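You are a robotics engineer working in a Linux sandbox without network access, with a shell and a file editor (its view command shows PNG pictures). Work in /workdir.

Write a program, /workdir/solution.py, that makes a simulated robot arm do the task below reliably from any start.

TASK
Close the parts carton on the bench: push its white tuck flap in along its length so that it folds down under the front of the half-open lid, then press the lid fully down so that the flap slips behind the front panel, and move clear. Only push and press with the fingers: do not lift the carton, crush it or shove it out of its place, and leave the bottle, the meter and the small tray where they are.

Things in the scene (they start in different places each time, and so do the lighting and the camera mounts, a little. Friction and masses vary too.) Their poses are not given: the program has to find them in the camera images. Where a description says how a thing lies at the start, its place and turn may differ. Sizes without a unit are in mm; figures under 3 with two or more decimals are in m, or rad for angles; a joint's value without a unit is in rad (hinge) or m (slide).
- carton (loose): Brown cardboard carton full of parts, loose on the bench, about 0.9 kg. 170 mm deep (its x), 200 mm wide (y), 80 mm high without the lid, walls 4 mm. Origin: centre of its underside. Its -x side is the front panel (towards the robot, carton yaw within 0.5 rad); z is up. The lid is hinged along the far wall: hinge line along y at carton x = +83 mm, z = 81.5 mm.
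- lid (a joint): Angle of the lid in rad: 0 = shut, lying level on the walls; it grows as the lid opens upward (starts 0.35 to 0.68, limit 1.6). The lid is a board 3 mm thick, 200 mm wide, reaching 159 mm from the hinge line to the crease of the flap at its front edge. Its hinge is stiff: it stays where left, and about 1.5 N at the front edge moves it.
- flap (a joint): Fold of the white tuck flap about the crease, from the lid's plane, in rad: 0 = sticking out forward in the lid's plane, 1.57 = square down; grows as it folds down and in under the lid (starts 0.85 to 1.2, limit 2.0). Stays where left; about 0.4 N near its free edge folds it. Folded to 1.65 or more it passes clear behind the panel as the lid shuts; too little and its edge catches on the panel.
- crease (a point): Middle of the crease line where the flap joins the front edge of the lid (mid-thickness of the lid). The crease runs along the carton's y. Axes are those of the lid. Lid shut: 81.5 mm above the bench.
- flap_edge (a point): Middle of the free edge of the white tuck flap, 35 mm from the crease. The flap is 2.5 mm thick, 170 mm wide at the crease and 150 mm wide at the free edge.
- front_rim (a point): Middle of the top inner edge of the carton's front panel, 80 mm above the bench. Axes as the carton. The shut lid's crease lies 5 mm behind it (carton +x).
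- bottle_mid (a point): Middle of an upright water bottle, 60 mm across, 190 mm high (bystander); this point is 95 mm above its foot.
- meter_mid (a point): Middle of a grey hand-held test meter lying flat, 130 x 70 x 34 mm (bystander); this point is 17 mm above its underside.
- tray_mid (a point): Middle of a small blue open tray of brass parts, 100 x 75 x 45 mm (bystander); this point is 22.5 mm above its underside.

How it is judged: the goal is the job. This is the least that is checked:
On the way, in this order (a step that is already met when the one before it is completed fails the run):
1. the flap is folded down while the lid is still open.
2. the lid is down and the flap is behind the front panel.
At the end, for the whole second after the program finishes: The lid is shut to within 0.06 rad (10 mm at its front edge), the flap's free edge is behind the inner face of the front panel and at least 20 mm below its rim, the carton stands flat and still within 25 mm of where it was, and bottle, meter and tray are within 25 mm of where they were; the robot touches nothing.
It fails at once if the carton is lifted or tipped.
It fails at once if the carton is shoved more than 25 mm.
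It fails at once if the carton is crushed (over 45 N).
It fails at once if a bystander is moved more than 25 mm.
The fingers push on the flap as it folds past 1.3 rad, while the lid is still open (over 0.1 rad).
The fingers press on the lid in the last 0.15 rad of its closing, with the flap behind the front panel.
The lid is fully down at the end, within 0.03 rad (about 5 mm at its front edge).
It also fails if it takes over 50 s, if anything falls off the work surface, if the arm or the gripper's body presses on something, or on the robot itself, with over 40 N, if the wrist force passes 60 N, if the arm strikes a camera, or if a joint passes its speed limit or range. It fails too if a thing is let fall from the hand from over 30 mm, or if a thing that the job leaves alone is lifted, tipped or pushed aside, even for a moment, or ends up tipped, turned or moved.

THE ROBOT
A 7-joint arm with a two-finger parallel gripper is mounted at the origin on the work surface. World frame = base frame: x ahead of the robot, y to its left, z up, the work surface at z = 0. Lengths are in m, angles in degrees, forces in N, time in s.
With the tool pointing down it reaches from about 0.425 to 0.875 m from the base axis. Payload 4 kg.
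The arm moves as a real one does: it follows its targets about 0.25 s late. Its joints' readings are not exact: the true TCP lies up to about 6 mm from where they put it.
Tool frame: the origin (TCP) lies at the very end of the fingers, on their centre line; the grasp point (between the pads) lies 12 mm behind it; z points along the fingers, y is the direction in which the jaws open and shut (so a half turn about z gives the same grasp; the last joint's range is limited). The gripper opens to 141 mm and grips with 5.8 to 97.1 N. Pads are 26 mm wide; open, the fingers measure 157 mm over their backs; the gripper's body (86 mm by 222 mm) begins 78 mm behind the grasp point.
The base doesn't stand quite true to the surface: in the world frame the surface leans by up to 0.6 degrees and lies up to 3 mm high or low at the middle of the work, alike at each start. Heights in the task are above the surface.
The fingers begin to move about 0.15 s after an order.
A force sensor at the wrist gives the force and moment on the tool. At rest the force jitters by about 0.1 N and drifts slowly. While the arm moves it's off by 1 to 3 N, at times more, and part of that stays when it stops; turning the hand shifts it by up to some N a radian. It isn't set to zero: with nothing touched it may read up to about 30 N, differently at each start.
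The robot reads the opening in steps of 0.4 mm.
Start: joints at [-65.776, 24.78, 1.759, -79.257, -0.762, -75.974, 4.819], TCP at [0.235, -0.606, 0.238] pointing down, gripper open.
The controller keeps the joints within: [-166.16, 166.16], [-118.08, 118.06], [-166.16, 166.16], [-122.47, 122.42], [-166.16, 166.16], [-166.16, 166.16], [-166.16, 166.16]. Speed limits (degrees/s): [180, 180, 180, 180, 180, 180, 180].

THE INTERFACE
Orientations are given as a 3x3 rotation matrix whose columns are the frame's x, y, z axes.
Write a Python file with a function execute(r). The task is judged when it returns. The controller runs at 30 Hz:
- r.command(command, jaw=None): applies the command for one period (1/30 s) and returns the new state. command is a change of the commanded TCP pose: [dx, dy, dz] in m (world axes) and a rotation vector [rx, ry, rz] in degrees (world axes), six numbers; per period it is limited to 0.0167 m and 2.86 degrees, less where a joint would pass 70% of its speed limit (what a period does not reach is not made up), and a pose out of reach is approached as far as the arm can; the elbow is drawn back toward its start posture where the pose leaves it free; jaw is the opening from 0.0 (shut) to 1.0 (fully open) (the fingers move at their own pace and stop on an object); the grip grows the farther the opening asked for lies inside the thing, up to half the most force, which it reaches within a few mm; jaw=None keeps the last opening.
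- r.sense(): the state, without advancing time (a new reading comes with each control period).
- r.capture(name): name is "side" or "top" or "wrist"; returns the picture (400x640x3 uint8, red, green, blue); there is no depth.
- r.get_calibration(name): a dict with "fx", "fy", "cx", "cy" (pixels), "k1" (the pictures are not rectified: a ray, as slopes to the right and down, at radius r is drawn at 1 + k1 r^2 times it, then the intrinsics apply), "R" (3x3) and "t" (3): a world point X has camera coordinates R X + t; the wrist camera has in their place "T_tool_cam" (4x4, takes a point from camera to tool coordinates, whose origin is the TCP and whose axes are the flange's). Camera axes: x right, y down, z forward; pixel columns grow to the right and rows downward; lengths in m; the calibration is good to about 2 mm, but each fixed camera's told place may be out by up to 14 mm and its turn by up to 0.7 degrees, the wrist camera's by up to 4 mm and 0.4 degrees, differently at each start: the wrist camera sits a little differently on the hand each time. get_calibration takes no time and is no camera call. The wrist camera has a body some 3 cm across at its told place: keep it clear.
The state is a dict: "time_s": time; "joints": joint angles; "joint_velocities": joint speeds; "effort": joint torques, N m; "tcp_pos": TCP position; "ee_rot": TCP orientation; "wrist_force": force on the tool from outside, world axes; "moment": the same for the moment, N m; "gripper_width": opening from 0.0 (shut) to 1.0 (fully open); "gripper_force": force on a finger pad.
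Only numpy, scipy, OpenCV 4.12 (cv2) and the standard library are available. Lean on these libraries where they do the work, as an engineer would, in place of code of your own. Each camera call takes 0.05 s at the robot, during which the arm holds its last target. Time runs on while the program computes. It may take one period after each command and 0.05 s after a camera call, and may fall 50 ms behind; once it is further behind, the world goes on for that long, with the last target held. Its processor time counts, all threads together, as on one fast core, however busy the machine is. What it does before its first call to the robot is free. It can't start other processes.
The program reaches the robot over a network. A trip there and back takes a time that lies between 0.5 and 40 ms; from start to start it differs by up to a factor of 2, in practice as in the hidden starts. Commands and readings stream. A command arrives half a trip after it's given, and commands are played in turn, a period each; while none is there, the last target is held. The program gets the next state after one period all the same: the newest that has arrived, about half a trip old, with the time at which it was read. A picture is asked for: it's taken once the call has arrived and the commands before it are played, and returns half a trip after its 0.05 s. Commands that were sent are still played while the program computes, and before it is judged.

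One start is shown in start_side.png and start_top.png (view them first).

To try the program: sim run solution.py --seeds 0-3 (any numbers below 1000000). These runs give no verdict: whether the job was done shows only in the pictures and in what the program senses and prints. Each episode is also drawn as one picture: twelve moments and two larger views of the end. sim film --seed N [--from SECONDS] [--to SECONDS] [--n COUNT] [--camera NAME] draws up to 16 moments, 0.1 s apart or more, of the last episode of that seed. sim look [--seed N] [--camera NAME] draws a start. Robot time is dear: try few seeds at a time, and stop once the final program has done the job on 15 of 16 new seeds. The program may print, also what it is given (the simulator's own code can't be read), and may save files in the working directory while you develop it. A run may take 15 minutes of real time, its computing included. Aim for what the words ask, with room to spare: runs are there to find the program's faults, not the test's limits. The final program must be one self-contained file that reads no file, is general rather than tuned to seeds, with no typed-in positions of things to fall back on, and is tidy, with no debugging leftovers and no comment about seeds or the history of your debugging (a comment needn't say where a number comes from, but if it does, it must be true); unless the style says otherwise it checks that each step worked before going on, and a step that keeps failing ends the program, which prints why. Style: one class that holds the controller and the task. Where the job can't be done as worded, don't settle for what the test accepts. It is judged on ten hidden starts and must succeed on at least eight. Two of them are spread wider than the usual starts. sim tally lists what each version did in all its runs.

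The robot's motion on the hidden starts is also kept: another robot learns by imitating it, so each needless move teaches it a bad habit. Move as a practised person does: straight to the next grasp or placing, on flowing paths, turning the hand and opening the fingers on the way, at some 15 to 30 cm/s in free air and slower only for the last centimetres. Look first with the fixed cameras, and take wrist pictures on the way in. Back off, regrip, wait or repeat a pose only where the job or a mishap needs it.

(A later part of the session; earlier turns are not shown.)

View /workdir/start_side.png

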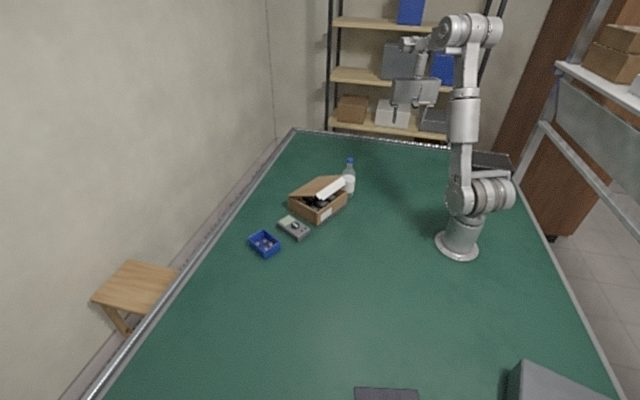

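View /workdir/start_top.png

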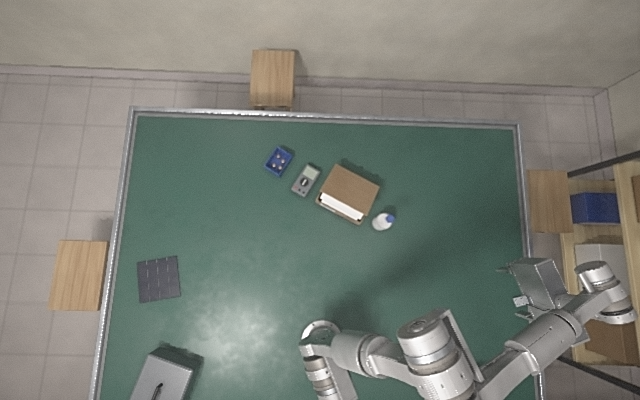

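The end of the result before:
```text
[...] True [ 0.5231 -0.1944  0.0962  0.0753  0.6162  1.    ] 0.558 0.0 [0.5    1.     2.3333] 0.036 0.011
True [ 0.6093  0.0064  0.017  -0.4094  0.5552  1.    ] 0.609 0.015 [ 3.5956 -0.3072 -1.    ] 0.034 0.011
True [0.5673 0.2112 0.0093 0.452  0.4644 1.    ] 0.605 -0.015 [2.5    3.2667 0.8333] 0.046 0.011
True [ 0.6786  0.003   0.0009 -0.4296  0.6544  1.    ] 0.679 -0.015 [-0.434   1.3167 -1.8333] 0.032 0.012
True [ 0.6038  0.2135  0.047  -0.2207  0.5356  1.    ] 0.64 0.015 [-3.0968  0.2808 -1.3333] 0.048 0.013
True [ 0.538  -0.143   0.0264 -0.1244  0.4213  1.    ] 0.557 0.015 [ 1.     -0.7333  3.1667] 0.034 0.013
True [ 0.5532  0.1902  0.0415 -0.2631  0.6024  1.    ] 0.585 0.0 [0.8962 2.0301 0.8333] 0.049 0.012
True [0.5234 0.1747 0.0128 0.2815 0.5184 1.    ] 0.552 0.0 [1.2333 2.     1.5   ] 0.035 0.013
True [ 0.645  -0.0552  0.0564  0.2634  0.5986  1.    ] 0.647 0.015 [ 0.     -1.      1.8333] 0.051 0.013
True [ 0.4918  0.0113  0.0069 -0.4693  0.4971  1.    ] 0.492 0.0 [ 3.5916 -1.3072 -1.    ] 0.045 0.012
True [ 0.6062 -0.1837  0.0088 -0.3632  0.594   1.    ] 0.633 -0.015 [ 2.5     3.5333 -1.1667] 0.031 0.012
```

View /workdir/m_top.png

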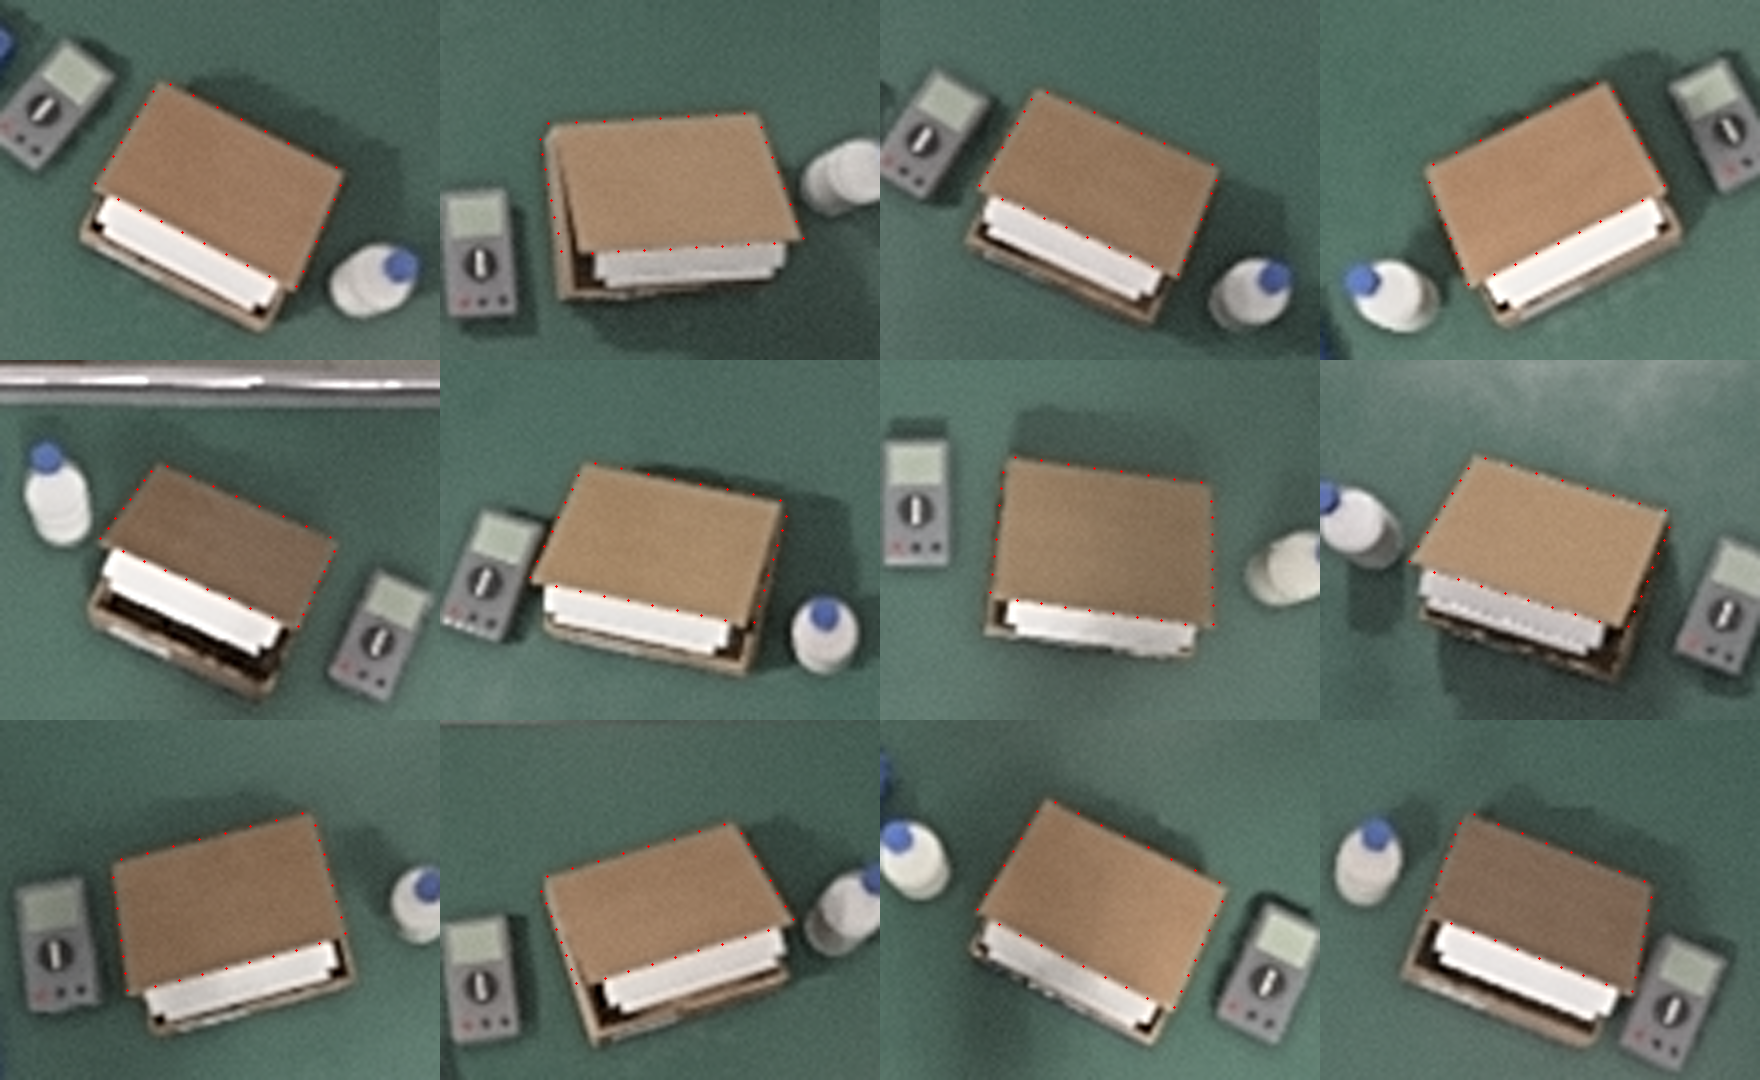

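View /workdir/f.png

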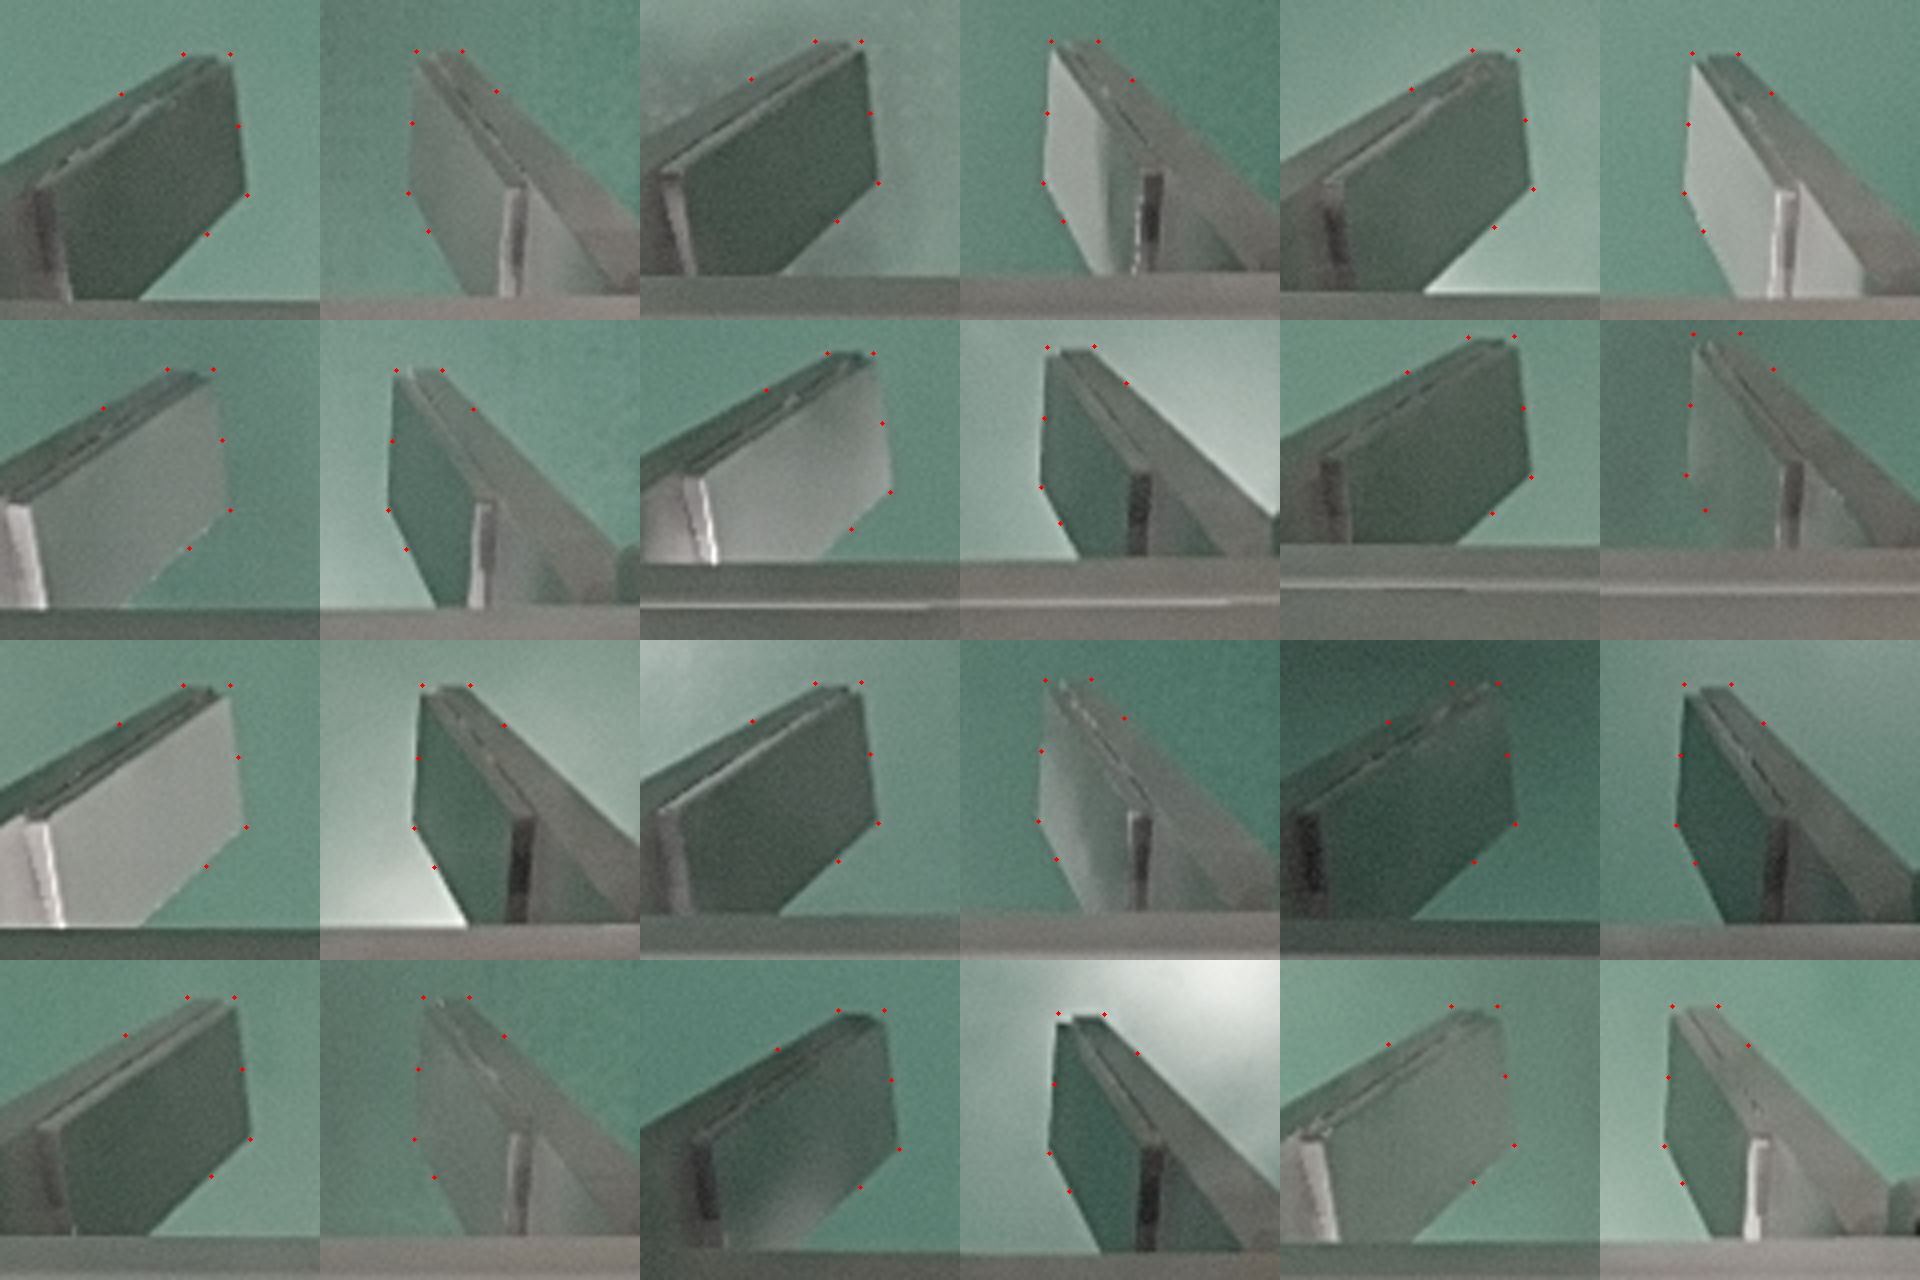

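```bash
cd /workdir; cat > probe2.py <<'E'
import numpy as np, pickle
def execute(r):
    L=[]; s=r.sense(); p=s['tcp_pos'].copy()
    def go(d,n,rot=(0,0,0),jaw=None):
        for i in range(n):
            p[:]+=np.array(d)/n
            s=r.command([*(np.array(d)/n),*(np.array(rot)/n)],jaw); L.append((p.copy(),s))
    u=np.array([*p[:2],0])/np.hypot(*p[:2]); v=np.cross([0,0,1],u)
    go([0,0,0],5); go([0,0,-.118],20,jaw=.425); go([0,0,0],25)
    go(-.18*u,25); go([0,0,0],25); go(-.14*u,60); go([0,0,0],25)
    go([0,0,.06],20); go(-.05*u,20); go([0,0,0],20);go([0,0,.07],20); go(-.05*u,20); go([0,0,0],20)
    go(.15*u,30,rot=15*v); go([0,0,0],20,rot=(0,0,30)); go(.1*v,20,rot=10*u); go([0,0,0],20)
    for k in range(3):
        a=r.sense()['time_s']; r.capture('wrist'); b=r.sense()['time_s']; go([0,0,0],1); c=L[-1][1]['time_s'];go([0,0,0],1); print(a,b,c,L[-1][1]['time_s']); go([0,0,0],5)
    pickle.dump(L,open('data/kin.pkl','wb'))
E
sim run probe2.py --seeds 0; python3 - <<'E'
import pickle,numpy as np
np.set_printoptions(precision=4,suppress=True,linewidth=170)
L=pickle.load(open('/workdir/data/kin.pkl','rb'))
for i,(p,s) in enumerate(L):
    if i<50 or i%6==0: print(i,round(s['time_s'],3),round(np.hypot(*p[:2]),4),round(p[2],4),'|',round(np.hypot(*s['tcp_pos'][:2]),4),round(s['tcp_pos'][2],4),s['ee_rot'][:,2].round(3),s['joints'].round(1),s['wrist_force'].round(1),round(s['gripper_width'],2))
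E
```

```text
seed 0: ran (15.38 s)
  peaks (forces smoothed over 0.04 s; joint_speed as a share of its limit): {'wrist_N': 2.47, 'joint_speed': 0.39}
  printed:
    13.1583 13.225 13.2583 13.2917
    13.4583 13.525 13.5583 13.5917
    13.7583 13.8333 13.8667 13.9
seed 0 drawn, picture: /workdir/pics/film_13_0.png
1 run
0 0.025 0.6497 0.2383 | 0.6497 0.2383 [ 0.001  0.002 -1.   ] [-65.6  24.8   2.  -79.3  -0.8 -76.    4.9] [  8.9  17.1 -28.5] 1.0
1 0.058 0.6497 0.2383 | 0.6498 0.2383 [ 0.001  0.002 -1.   ] [-65.6  24.8   2.  -79.3  -0.8 -76.    4.9] [  9.   17.1 -28.5] 1.0
2 0.092 0.6497 0.2383 | 0.6498 0.2383 [ 0.001  0.002 -1.   ] [-65.6  24.8   2.  -79.3  -0.8 -76.    4.9] [  8.8  17.1 -28.4] 1.0
3 0.125 0.6497 0.2383 | 0.6498 0.2383 [ 0.001  0.002 -1.   ] [-65.6  24.8   2.  -79.3  -0.8 -76.    4.9] [  9.7  17.4 -28.5] 1.0
4 0.158 0.6497 0.2383 | 0.6498 0.2383 [ 0.001  0.002 -1.   ] [-65.6  24.8   2.  -79.3  -0.8 -76.    4.9] [  9.   17.3 -28.6] 1.0
5 0.192 0.6497 0.2324 | 0.6498 0.2383 [ 0.001  0.002 -1.   ] [-65.6  24.8   2.  -79.3  -0.8 -76.    4.9] [  8.7  17.2 -28.5] 1.0
6 0.225 0.6497 0.2265 | 0.6498 0.2383 [ 0.001  0.002 -1.   ] [-65.6  24.8   2.  -79.3  -0.8 -76.    4.9] [  8.7  17.1 -28.6] 1.0
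7 0.258 0.6497 0.2206 | 0.6498 0.2383 [ 0.001  0.002 -1.   ] [-65.6  24.8   2.  -79.3  -0.8 -76.    4.9] [  8.6  17.2 -28.6] 1.0
8 0.292 0.6497 0.2147 | 0.6498 0.2383 [ 0.001  0.002 -1.   ] [-65.6  24.8   2.  -79.3  -0.8 -76.    4.9] [  9.4  17.2 -28.6] 1.0
9 0.325 0.6497 0.2088 | 0.6504 0.2382 [ 0.002  0.    -1.   ] [-65.6  24.8   2.  -79.3  -0.8 -75.9   4.9] [  8.9  17.8 -27.8] 1.0
10 0.358 0.6497 0.2029 | 0.6516 0.2376 [ 0.003 -0.004 -1.   ] [-65.6  24.8   1.9 -79.4  -0.8 -75.6   4.9] [  8.7  17.3 -26.9] 0.99
11 0.392 0.6497 0.197 | 0.6527 0.2359 [ 0.005 -0.008 -1.   ] [-65.6  24.8   1.9 -79.6  -0.8 -75.1   4.9] [  8.6  17.  -26.9] 0.97
12 0.425 0.6497 0.1911 | 0.6534 0.2332 [ 0.006 -0.01  -1.   ] [-65.6  24.8   1.8 -79.9  -0.8 -74.6   4.9] [  8.8  16.9 -26.4] 0.94
13 0.458 0.6497 0.1852 | 0.6535 0.2294 [ 0.006 -0.011 -1.   ] [-65.6  24.9   1.8 -80.2  -0.8 -74.1   4.9] [  9.1  16.9 -27.2] 0.91
14 0.492 0.6497 0.1793 | 0.6531 0.2246 [ 0.005 -0.01  -1.   ] [-65.6  25.1   1.7 -80.6  -0.8 -73.6   4.8] [  9.1  17.4 -27.7] 0.87
15 0.525 0.6497 0.1734 | 0.6526 0.2192 [ 0.004 -0.008 -1.   ] [-65.6  25.3   1.7 -81.1  -0.8 -73.1   4.8] [  8.9  17.2 -29. ] 0.84
16 0.558 0.6497 0.1675 | 0.6519 0.2136 [ 0.003 -0.006 -1.   ] [-65.6  25.5   1.6 -81.5  -0.8 -72.6   4.8] [  8.5  17.7 -28.9] 0.81
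17 0.592 0.6497 0.1616 | 0.6512 0.2079 [ 0.001 -0.004 -1.   ] [-65.6  25.7   1.6 -82.   -0.8 -72.1   4.8] [  8.   17.4 -29.2] 0.77
18 0.625 0.6497 0.1557 | 0.6505 0.2023 [ 0.    -0.002 -1.   ] [-65.6  25.9   1.5 -82.4  -0.8 -71.6   4.8] [  7.9  18.2 -28.6] 0.74
19 0.658 0.6497 0.1498 | 0.6504 0.1967 [-0.    -0.002 -1.   ] [-65.6  26.1   1.5 -82.8  -0.8 -70.9   4.8] [  8.4  17.7 -28.3] 0.71
20 0.692 0.6497 0.1439 | 0.6505 0.191 [-0.    -0.002 -1.   ] [-65.6  26.4   1.4 -83.3  -0.8 -70.3   4.8] [  8.3  17.4 -28.5] 0.67
21 0.725 0.6497 0.138 | 0.6506 0.1853 [-0.001 -0.002 -1.   ] [-65.5  26.6   1.4 -83.7  -0.8 -69.6   4.8] [  8.4  16.6 -28.6] 0.64
22 0.758 0.6497 0.1321 | 0.6506 0.1795 [-0.001 -0.002 -1.   ] [-65.5  26.8   1.4 -84.1  -0.8 -69.    4.8] [  7.9  16.6 -28. ] 0.61
23 0.792 0.6497 0.1262 | 0.6506 0.1738 [-0.001 -0.002 -1.   ] [-65.5  27.1   1.3 -84.5  -0.8 -68.3   4.8] [  8.5  17.6 -28.9] 0.57
24 0.825 0.6497 0.1203 | 0.6507 0.168 [-0.001 -0.002 -1.   ] [-65.5  27.3   1.3 -85.   -0.8 -67.6   4.8] [  8.4  17.  -28.4] 0.54
25 0.858 0.6497 0.1203 | 0.6507 0.1621 [-0.001 -0.002 -1.   ] [-65.5  27.6   1.3 -85.4  -0.8 -67.    4.7] [  9.2  16.3 -28.5] 0.5
26 0.892 0.6497 0.1203 | 0.6507 0.1563 [-0.001 -0.002 -1.   ] [-65.4  27.9   1.2 -85.8  -0.7 -66.3   4.7] [  8.6  16.8 -29.1] 0.47
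27 0.925 0.6497 0.1203 | 0.6507 0.1504 [-0.001 -0.002 -1.   ] [-65.4  28.1   1.2 -86.2  -0.7 -65.6   4.7] [  8.9  16.8 -29.5] 0.45
28 0.958 0.6497 0.1203 | 0.6505 0.1449 [-0.001 -0.001 -1.   ] [-65.4  28.4   1.2 -86.5  -0.7 -65.1   4.7] [  8.4  16.8 -29.6] 0.44
29 0.992 0.6497 0.1203 | 0.6503 0.1402 [-0.001 -0.001 -1.   ] [-65.4  28.6   1.1 -86.8  -0.7 -64.5   4.7] [  8.9  17.6 -29.8] 0.43
30 1.025 0.6497 0.1203 | 0.6502 0.1361 [-0.001 -0.001 -1.   ] [-65.4  28.8   1.1 -87.1  -0.7 -64.1   4.7] [  9.7  17.7 -29.6] 0.43
31 1.058 0.6497 0.1203 | 0.6502 0.1329 [-0.001 -0.    -1.   ] [-65.3  29.    1.1 -87.3  -0.7 -63.7   4.7] [  8.8  17.6 -29.5] 0.43
32 1.092 0.6497 0.1203 | 0.6502 0.1303 [-0.001 -0.    -1.   ] [-65.3  29.1   1.1 -87.4  -0.6 -63.4   4.7] [  8.8  17.3 -29.3] 0.43
33 1.125 0.6497 0.1203 | 0.6502 0.1282 [-0.001 -0.    -1.   ] [-65.3  29.2   1.1 -87.6  -0.6 -63.2   4.7] [  8.8  17.4 -29.2] 0.42
34 1.158 0.6497 0.1203 | 0.6502 0.1266 [-0.    -0.001 -1.   ] [-65.3  29.3   1.  -87.7  -0.6 -63.    4.7] [  9.   17.2 -29.1] 0.42
35 1.192 0.6497 0.1203 | 0.6503 0.1254 [-0.    -0.001 -1.   ] [-65.3  29.4   1.  -87.8  -0.6 -62.9   4.7] [  8.9  17.2 -28.9] 0.42
36 1.225 0.6497 0.1203 | 0.6502 0.1244 [-0.    -0.001 -1.   ] [-65.3  29.4   1.  -87.8  -0.6 -62.7   4.7] [  9.1  17.2 -28.8] 0.42
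37 1.258 0.6497 0.1203 | 0.6503 0.1236 [-0.    -0.001 -1.   ] [-65.3  29.5   1.  -87.9  -0.6 -62.7   4.7] [  8.9  17.2 -28.7] 0.42
38 1.292 0.6497 0.1203 | 0.6503 0.123 [-0.    -0.001 -1.   ] [-65.3  29.5   1.  -87.9  -0.6 -62.6   4.7] [  8.8  17.  -28.7] 0.42
39 1.325 0.6497 0.1203 | 0.6503 0.1225 [-0.    -0.001 -1.   ] [-65.3  29.5   1.  -87.9  -0.6 -62.5   4.7] [  8.8  17.2 -28.7] 0.42
40 1.358 0.6497 0.1203 | 0.6502 0.1221 [-0.    -0.001 -1.   ] [-65.2  29.5   1.  -87.9  -0.6 -62.5   4.7] [  8.9  17.4 -28.7] 0.42
41 1.392 0.6497 0.1203 | 0.6502 0.1218 [-0.    -0.001 -1.   ] [-65.2  29.6   1.  -88.   -0.6 -62.5   4.6] [  8.8  17.3 -28.7] 0.42
42 1.425 0.6497 0.1203 | 0.6502 0.1216 [-0.    -0.001 -1.   ] [-65.2  29.6   0.9 -88.   -0.5 -62.4   4.6] [  8.9  17.4 -28.8] 0.42
43 1.458 0.6497 0.1203 | 0.6502 0.1214 [-0.    -0.001 -1.   ] [-65.2  29.6   0.9 -88.   -0.5 -62.4   4.6] [  8.9  17.2 -28.8] 0.42
44 1.492 0.6497 0.1203 | 0.6502 0.1212 [-0.    -0.001 -1.   ] [-65.2  29.6   0.9 -88.   -0.5 -62.4   4.6] [  9.   17.3 -28.6] 0.42
45 1.525 0.6497 0.1203 | 0.6501 0.1211 [-0. -0. -1.] [-65.2  29.6   0.9 -88.   -0.5 -62.4   4.6] [  8.8  17.3 -28.5] 0.42
46 1.558 0.6497 0.1203 | 0.6501 0.121 [-0. -0. -1.] [-65.2  29.6   0.9 -88.   -0.5 -62.4   4.6] [  8.8  17.3 -28.6] 0.42
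47 1.592 0.6497 0.1203 | 0.6501 0.1209 [-0. -0. -1.] [-65.2  29.6   0.9 -88.   -0.5 -62.4   4.6] [  8.9  17.3 -28.5] 0.42
48 1.625 0.6497 0.1203 | 0.6501 0.1208 [-0. -0. -1.] [-65.2  29.6   0.9 -88.   -0.5 -62.4   4.6] [  8.9  17.3 -28.4] 0.42
49 1.658 0.6497 0.1203 | 0.6501 0.1207 [-0. -0. -1.] [-65.2  29.6   0.9 -88.   -0.5 -62.4   4.6] [  9.1  17.3 -28.5] 0.42
54 1.825 0.6137 0.1203 | 0.6496 0.1186 [ 0.001 -0.003 -1.   ] [-65.2  29.6   0.8 -88.4  -0.5 -61.9   4.6] [ 10.2  14.2 -28.2] 0.42
60 2.025 0.5705 0.1203 | 0.6218 0.1173 [-0.001  0.002 -1.   ] [-64.5  27.2   0.2 -92.4  -0.1 -60.5   4.5] [  9.4  17.  -28.9] 0.42
66 2.225 0.5273 0.1203 | 0.5825 0.1181 [-0.001  0.002 -1.   ] [-63.5  23.6  -0.8 -98.2   0.3 -58.4   4.4] [  8.5  16.9 -28.4] 0.42
72 2.425 0.4841 0.1203 | 0.5401 0.1187 [-0.001  0.001 -1.   ] [ -62.3   19.6   -1.8 -104.1    0.7  -56.4    4.4] [  8.9  17.3 -29.1] 0.42
78 2.625 0.4697 0.1203 | 0.4967 0.1192 [-0.003  0.004 -1.   ] [ -61.    15.6   -2.8 -109.7    0.9  -54.9    4.5] [  9.2  17.1 -28.6] 0.42
84 2.825 0.4697 0.1203 | 0.4754 0.1195 [-0.002  0.003 -1.   ] [ -60.3   13.6   -3.3 -112.5    0.9  -54.2    4.7] [  8.7  17.8 -28.5] 0.42
90 3.025 0.4697 0.1203 | 0.4712 0.1201 [-0.001  0.001 -1.   ] [ -60.    13.1   -3.6 -113.1    1.   -53.9    4.7] [  9.   17.2 -28.5] 0.42
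96 3.225 0.4697 0.1203 | 0.4703 0.1204 [-0.  0. -1.] [ -59.9   13.    -3.7 -113.2    1.   -53.9    4.7] [  9.1  17.1 -28.7] 0.42
102 3.425 0.4627 0.1203 | 0.4701 0.1204 [-0.  0. -1.] [ -59.7   13.    -3.9 -113.2    1.1  -53.9    4.7] [  9.1  17.1 -28.5] 0.42
108 3.625 0.4487 0.1203 | 0.4654 0.1205 [ 0.001 -0.003 -1.   ] [ -59.4   12.4   -4.1 -113.9    1.1  -53.5    4.7] [  8.8  16.9 -29.2] 0.42
114 3.825 0.4347 0.1203 | 0.4527 0.1206 [ 0.    -0.001 -1.   ] [ -58.9   11.3   -4.5 -115.4    1.1  -53.3    4.8] [  9.3  17.  -28.5] 0.42
120 4.025 0.4207 0.1203 | 0.4389 0.1206 [ 0. -0. -1.] [ -58.2   10.    -5.  -117.     1.1  -53.     5. ] [  8.7  17.6 -28.5] 0.42
126 4.225 0.4067 0.1203 | 0.4248 0.1206 [ 0. -0. -1.] [ -57.3    8.6   -5.7 -118.7    1.1  -52.7    5.2] [  9.1  16.8 -28.5] 0.42
132 4.425 0.3927 0.1203 | 0.4109 0.1207 [-0.    -0.001 -1.   ] [ -55.8    7.4   -7.1 -120.2    1.1  -52.5    5.4] [  8.5  17.2 -28.7] 0.42
138 4.625 0.3787 0.1203 | 0.3968 0.1206 [-0.001 -0.    -1.   ] [ -52.1    6.5  -10.6 -121.3    1.5  -52.3    5.4] [  9.1  16.9 -28.6] 0.42
144 4.825 0.3647 0.1203 | 0.3827 0.1205 [-0. -0. -1.] [ -44.8    6.3  -17.8 -122.     2.4  -52.1    4.9] [  9.   17.1 -29.2] 0.42
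150 5.025 0.3507 0.1203 | 0.3688 0.1215 [ 0.004 -0.001 -1.   ] [ -34.5    6.5  -28.  -122.2    4.1  -51.9    4.1] [  9.   17.2 -28.7] 0.42
156 5.225 0.3367 0.1203 | 0.3542 0.1206 [ 0.005  0.002 -1.   ] [ -22.     7.9  -40.4 -122.3    6.9  -51.8    2.5] [  9.4  16.8 -28.5] 0.42
162 5.425 0.3297 0.1203 | 0.3397 0.1188 [ 0.005  0.006 -1.   ] [  -9.    11.2  -54.2 -122.4   12.1  -51.8   -1.4] [  8.7  17.3 -29. ] 0.42
168 5.625 0.3297 0.1203 | 0.331 0.1197 [ 0.003  0.006 -1.   ] [  -1.8   14.2  -62.5 -122.4   16.4  -52.3   -5.1] [  8.7  17.4 -28.5] 0.42
174 5.825 0.3297 0.1203 | 0.3299 0.1204 [ 0.003  0.002 -1.   ] [  -0.    15.2  -64.6 -122.4   17.6  -52.3   -6.1] [  9.   17.2 -28.7] 0.42
180 6.025 0.3297 0.1203 | 0.3297 0.1204 [ 0.001  0.001 -1.   ] [   0.3   15.5  -65.1 -122.4   17.9  -52.3   -6.3] [  9.   17.3 -28.6] 0.42
186 6.225 0.3297 0.1263 | 0.3297 0.1204 [-0.     0.001 -1.   ] [   0.4   15.6  -65.2 -122.4   17.9  -52.3   -6.3] [  8.9  17.2 -28.8] 0.42
192 6.425 0.3297 0.1443 | 0.3277 0.1243 [-0.004  0.003 -1.   ] [   1.8   15.4  -66.3 -122.2   17.6  -53.1   -5.7] [  8.4  17.2 -29.5] 0.42
198 6.625 0.3297 0.1623 | 0.3283 0.1393 [-0.003  0.002 -1.   ] [   5.8   14.4  -69.6 -121.    16.4  -55.2   -3.9] [  8.6  17.3 -28.6] 0.42
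204 6.825 0.3297 0.1803 | 0.3283 0.1566 [-0.003  0.002 -1.   ] [  10.9   13.7  -73.9 -119.6   15.5  -57.7   -2.3] [  9.3  17.1 -28.6] 0.42
210 7.025 0.3147 0.1803 | 0.3285 0.1725 [-0.001 -0.002 -1.   ] [  16.3   13.6  -79.  -118.4   15.3  -59.7   -1.5] [  9.   16.8 -28.1] 0.42
216 7.225 0.2997 0.1803 | 0.3199 0.1796 [ 0.002 -0.003 -1.   ] [  22.1   14.8  -84.9 -118.7   17.   -60.9   -2.2] [  9.1  17.2 -28.5] 0.42
222 7.425 0.2847 0.1803 | 0.3066 0.1808 [ 0.002 -0.004 -1.   ] [  26.4   17.4  -90.1 -119.8   19.9  -61.5   -4.7] [  8.6  17.4 -28.6] 0.42
228 7.625 0.2797 0.1803 | 0.2915 0.1811 [ 0.    -0.002 -1.   ] [  28.4   20.7  -94.1 -121.    23.4  -62.5   -8.6] [  8.7  17.3 -29.1] 0.42
234 7.825 0.2797 0.1803 | 0.2828 0.181 [ 0.  0. -1.] [  28.7   22.8  -95.9 -121.6   25.6  -63.3  -11.2] [  9.   17.6 -28.7] 0.42
240 8.025 0.2797 0.1803 | 0.2807 0.1807 [ 0. -0. -1.] [  28.4   23.6  -96.2 -121.7   26.4  -63.6  -12.2] [  9.   17.2 -28.7] 0.42
246 8.225 0.2797 0.1873 | 0.2802 0.1806 [ 0. -0. -1.] [  28.    23.9  -96.2 -121.7   26.7  -63.7  -12.6] [  9.   17.2 -28.4] 0.42
252 8.425 0.2797 0.2083 | 0.2771 0.1852 [-0.002  0.005 -1.   ] [  28.1   24.5  -97.2 -121.4   27.   -64.8  -13.1] [  8.5  18.8 -28.4] 0.42
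258 8.625 0.2797 0.2293 | 0.2792 0.203 [-0.001  0.002 -1.   ] [  29.1   25.5  -99.7 -119.6   27.3  -67.6  -13.8] [  8.9  16.4 -29.1] 0.42
264 8.825 0.2797 0.2503 | 0.28 0.2236 [-0.     0.001 -1.   ] [  30.    26.5 -102.3 -117.5   27.5  -70.8  -14.6] [  8.9  17.4 -29.4] 0.42
270 9.025 0.2647 0.2503 | 0.2799 0.2423 [ 0.    -0.004 -1.   ] [  30.7   27.6 -104.8 -115.8   27.8  -73.6  -15.5] [  8.9  16.8 -27.7] 0.42
276 9.225 0.2497 0.2503 | 0.2697 0.2502 [ 0.    -0.003 -1.   ] [  32.    29.2 -107.5 -115.8   28.7  -75.5  -17. ] [  8.9  16.8 -28.6] 0.42
282 9.425 0.2347 0.2503 | 0.2548 0.2508 [-0.001 -0.001 -1.   ] [  33.3   31.2 -110.2 -117.    29.9  -76.6  -18.7] [  8.9  17.3 -28.1] 0.42
288 9.625 0.2297 0.2503 | 0.2392 0.2506 [-0.001  0.001 -1.   ] [  34.4   33.1 -112.6 -118.3   31.   -77.8  -20.6] [  9.4  17.2 -28.3] 0.42
294 9.825 0.2297 0.2503 | 0.2318 0.2505 [-0.     0.001 -1.   ] [  34.6   34.2 -113.8 -119.    31.7  -78.4  -21.7] [  9.   17.2 -28.6] 0.42
300 10.025 0.2297 0.2503 | 0.2304 0.2505 [ 0.  0. -1.] [  34.4   34.6 -114.  -119.1   32.   -78.6  -22.3] [  8.9  17.2 -28.8] 0.42
306 10.225 0.2397 0.2503 | 0.2301 0.2505 [ 0.  0. -1.] [  34.1   34.8 -114.  -119.1   32.1  -78.7  -22.7] [  8.8  17.2 -28.4] 0.42
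312 10.425 0.2697 0.2503 | 0.2363 0.2493 [-0.008  0.017 -1.   ] [  32.    33.7 -111.6 -118.1   31.4  -78.7  -21.7] [  8.9  18.1 -28.5] 0.42
318 10.625 0.2997 0.2503 | 0.2611 0.2488 [-0.026  0.056 -0.998] [  26.    29.7 -103.8 -114.6   28.5  -78.6  -18.5] [  9.3  17.4 -28.3] 0.42
324 10.825 0.3297 0.2503 | 0.2905 0.2478 [-0.045  0.103 -0.994] [  16.8   25.5  -92.8 -110.2   24.6  -79.2  -14.9] [  8.7  16.5 -28.7] 0.42
330 11.025 0.3597 0.2503 | 0.3202 0.2478 [-0.064  0.15  -0.987] [   4.6   23.1  -80.1 -105.6   21.4  -80.9  -12.7] [  9.1  16.7 -28.2] 0.42
336 11.225 0.3797 0.2503 | 0.3505 0.2494 [-0.078  0.194 -0.978] [  -7.7   23.4  -69.1 -100.8   19.9  -83.5  -12.7] [  8.8  17.6 -28.4] 0.42
342 11.425 0.3797 0.2503 | 0.3723 0.2487 [-0.102  0.223 -0.97 ] [-15.9  24.1 -61.2 -97.5  18.1 -85.3 -14. ] [  8.8  15.6 -29.4] 0.42
348 11.625 0.3797 0.2503 | 0.3775 0.2484 [-0.135  0.222 -0.966] [-18.   22.3 -55.8 -97.2  14.4 -85.1 -17.2] [  8.5  16.7 -28.1] 0.42
354 11.825 0.3797 0.2503 | 0.3802 0.2493 [-0.166  0.199 -0.966] [-18.5  19.7 -51.4 -97.9  10.3 -84.1 -21.2] [  8.2  17.  -28.3] 0.42
360 12.025 0.3809 0.2503 | 0.3804 0.2493 [-0.186  0.177 -0.966] [-18.6  17.3 -47.3 -99.    7.  -83.2 -24.9] [  8.4  17.  -28.6] 0.42
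366 12.225 0.3844 0.2503 | 0.382 0.2494 [-0.164  0.177 -0.97 ] [-19.5  15.6 -43.7 -99.2   6.8 -83.1 -25.3] [  8.2  17.  -27.8] 0.42
372 12.425 0.3903 0.2503 | 0.3842 0.2482 [-0.122  0.192 -0.974] [-20.6  14.3 -40.2 -99.2   8.5 -83.1 -24.3] [  8.1  17.5 -28.7] 0.42
378 12.625 0.3927 0.2503 | 0.3873 0.2484 [-0.076  0.213 -0.974] [-21.9  13.3 -36.7 -99.1  10.5 -83.3 -23.1] [  9.   17.6 -28.4] 0.42
384 12.825 0.3927 0.2503 | 0.3908 0.2499 [-0.052  0.221 -0.974] [-23.3  12.5 -34.  -99.   11.3 -83.3 -22.3] [  8.9  17.3 -28.5] 0.42
390 13.025 0.3927 0.2503 | 0.393 0.2515 [-0.043  0.222 -0.974] [-24.9  11.8 -31.9 -99.   11.2 -83.3 -21.6] [  8.9  16.9 -28.5] 0.42
396 13.292 0.3927 0.2503 | 0.3923 0.251 [-0.044  0.223 -0.974] [-26.8  11.2 -29.4 -99.4  10.5 -83.2 -21. ] [  8.6  17.2 -28.5] 0.42
402 13.558 0.3927 0.2503 | 0.392 0.2506 [-0.045  0.223 -0.974] [-28.4  10.7 -27.5 -99.8  10.  -83.1 -20.6] [  8.4  17.1 -28.4] 0.42
408 13.758 0.3927 0.2503 | 0.392 0.2505 [-0.045  0.223 -0.974] [-29.4  10.4 -26.3 -99.9   9.7 -83.1 -20.3] [  8.5  17.2 -28.5] 0.42
414 14.033 0.3927 0.2503 | 0.392 0.2505 [-0.045  0.223 -0.974] [ -30.7   10.   -24.7 -100.2    9.4  -83.   -19.9] [  8.5  17.2 -28.4] 0.42
```

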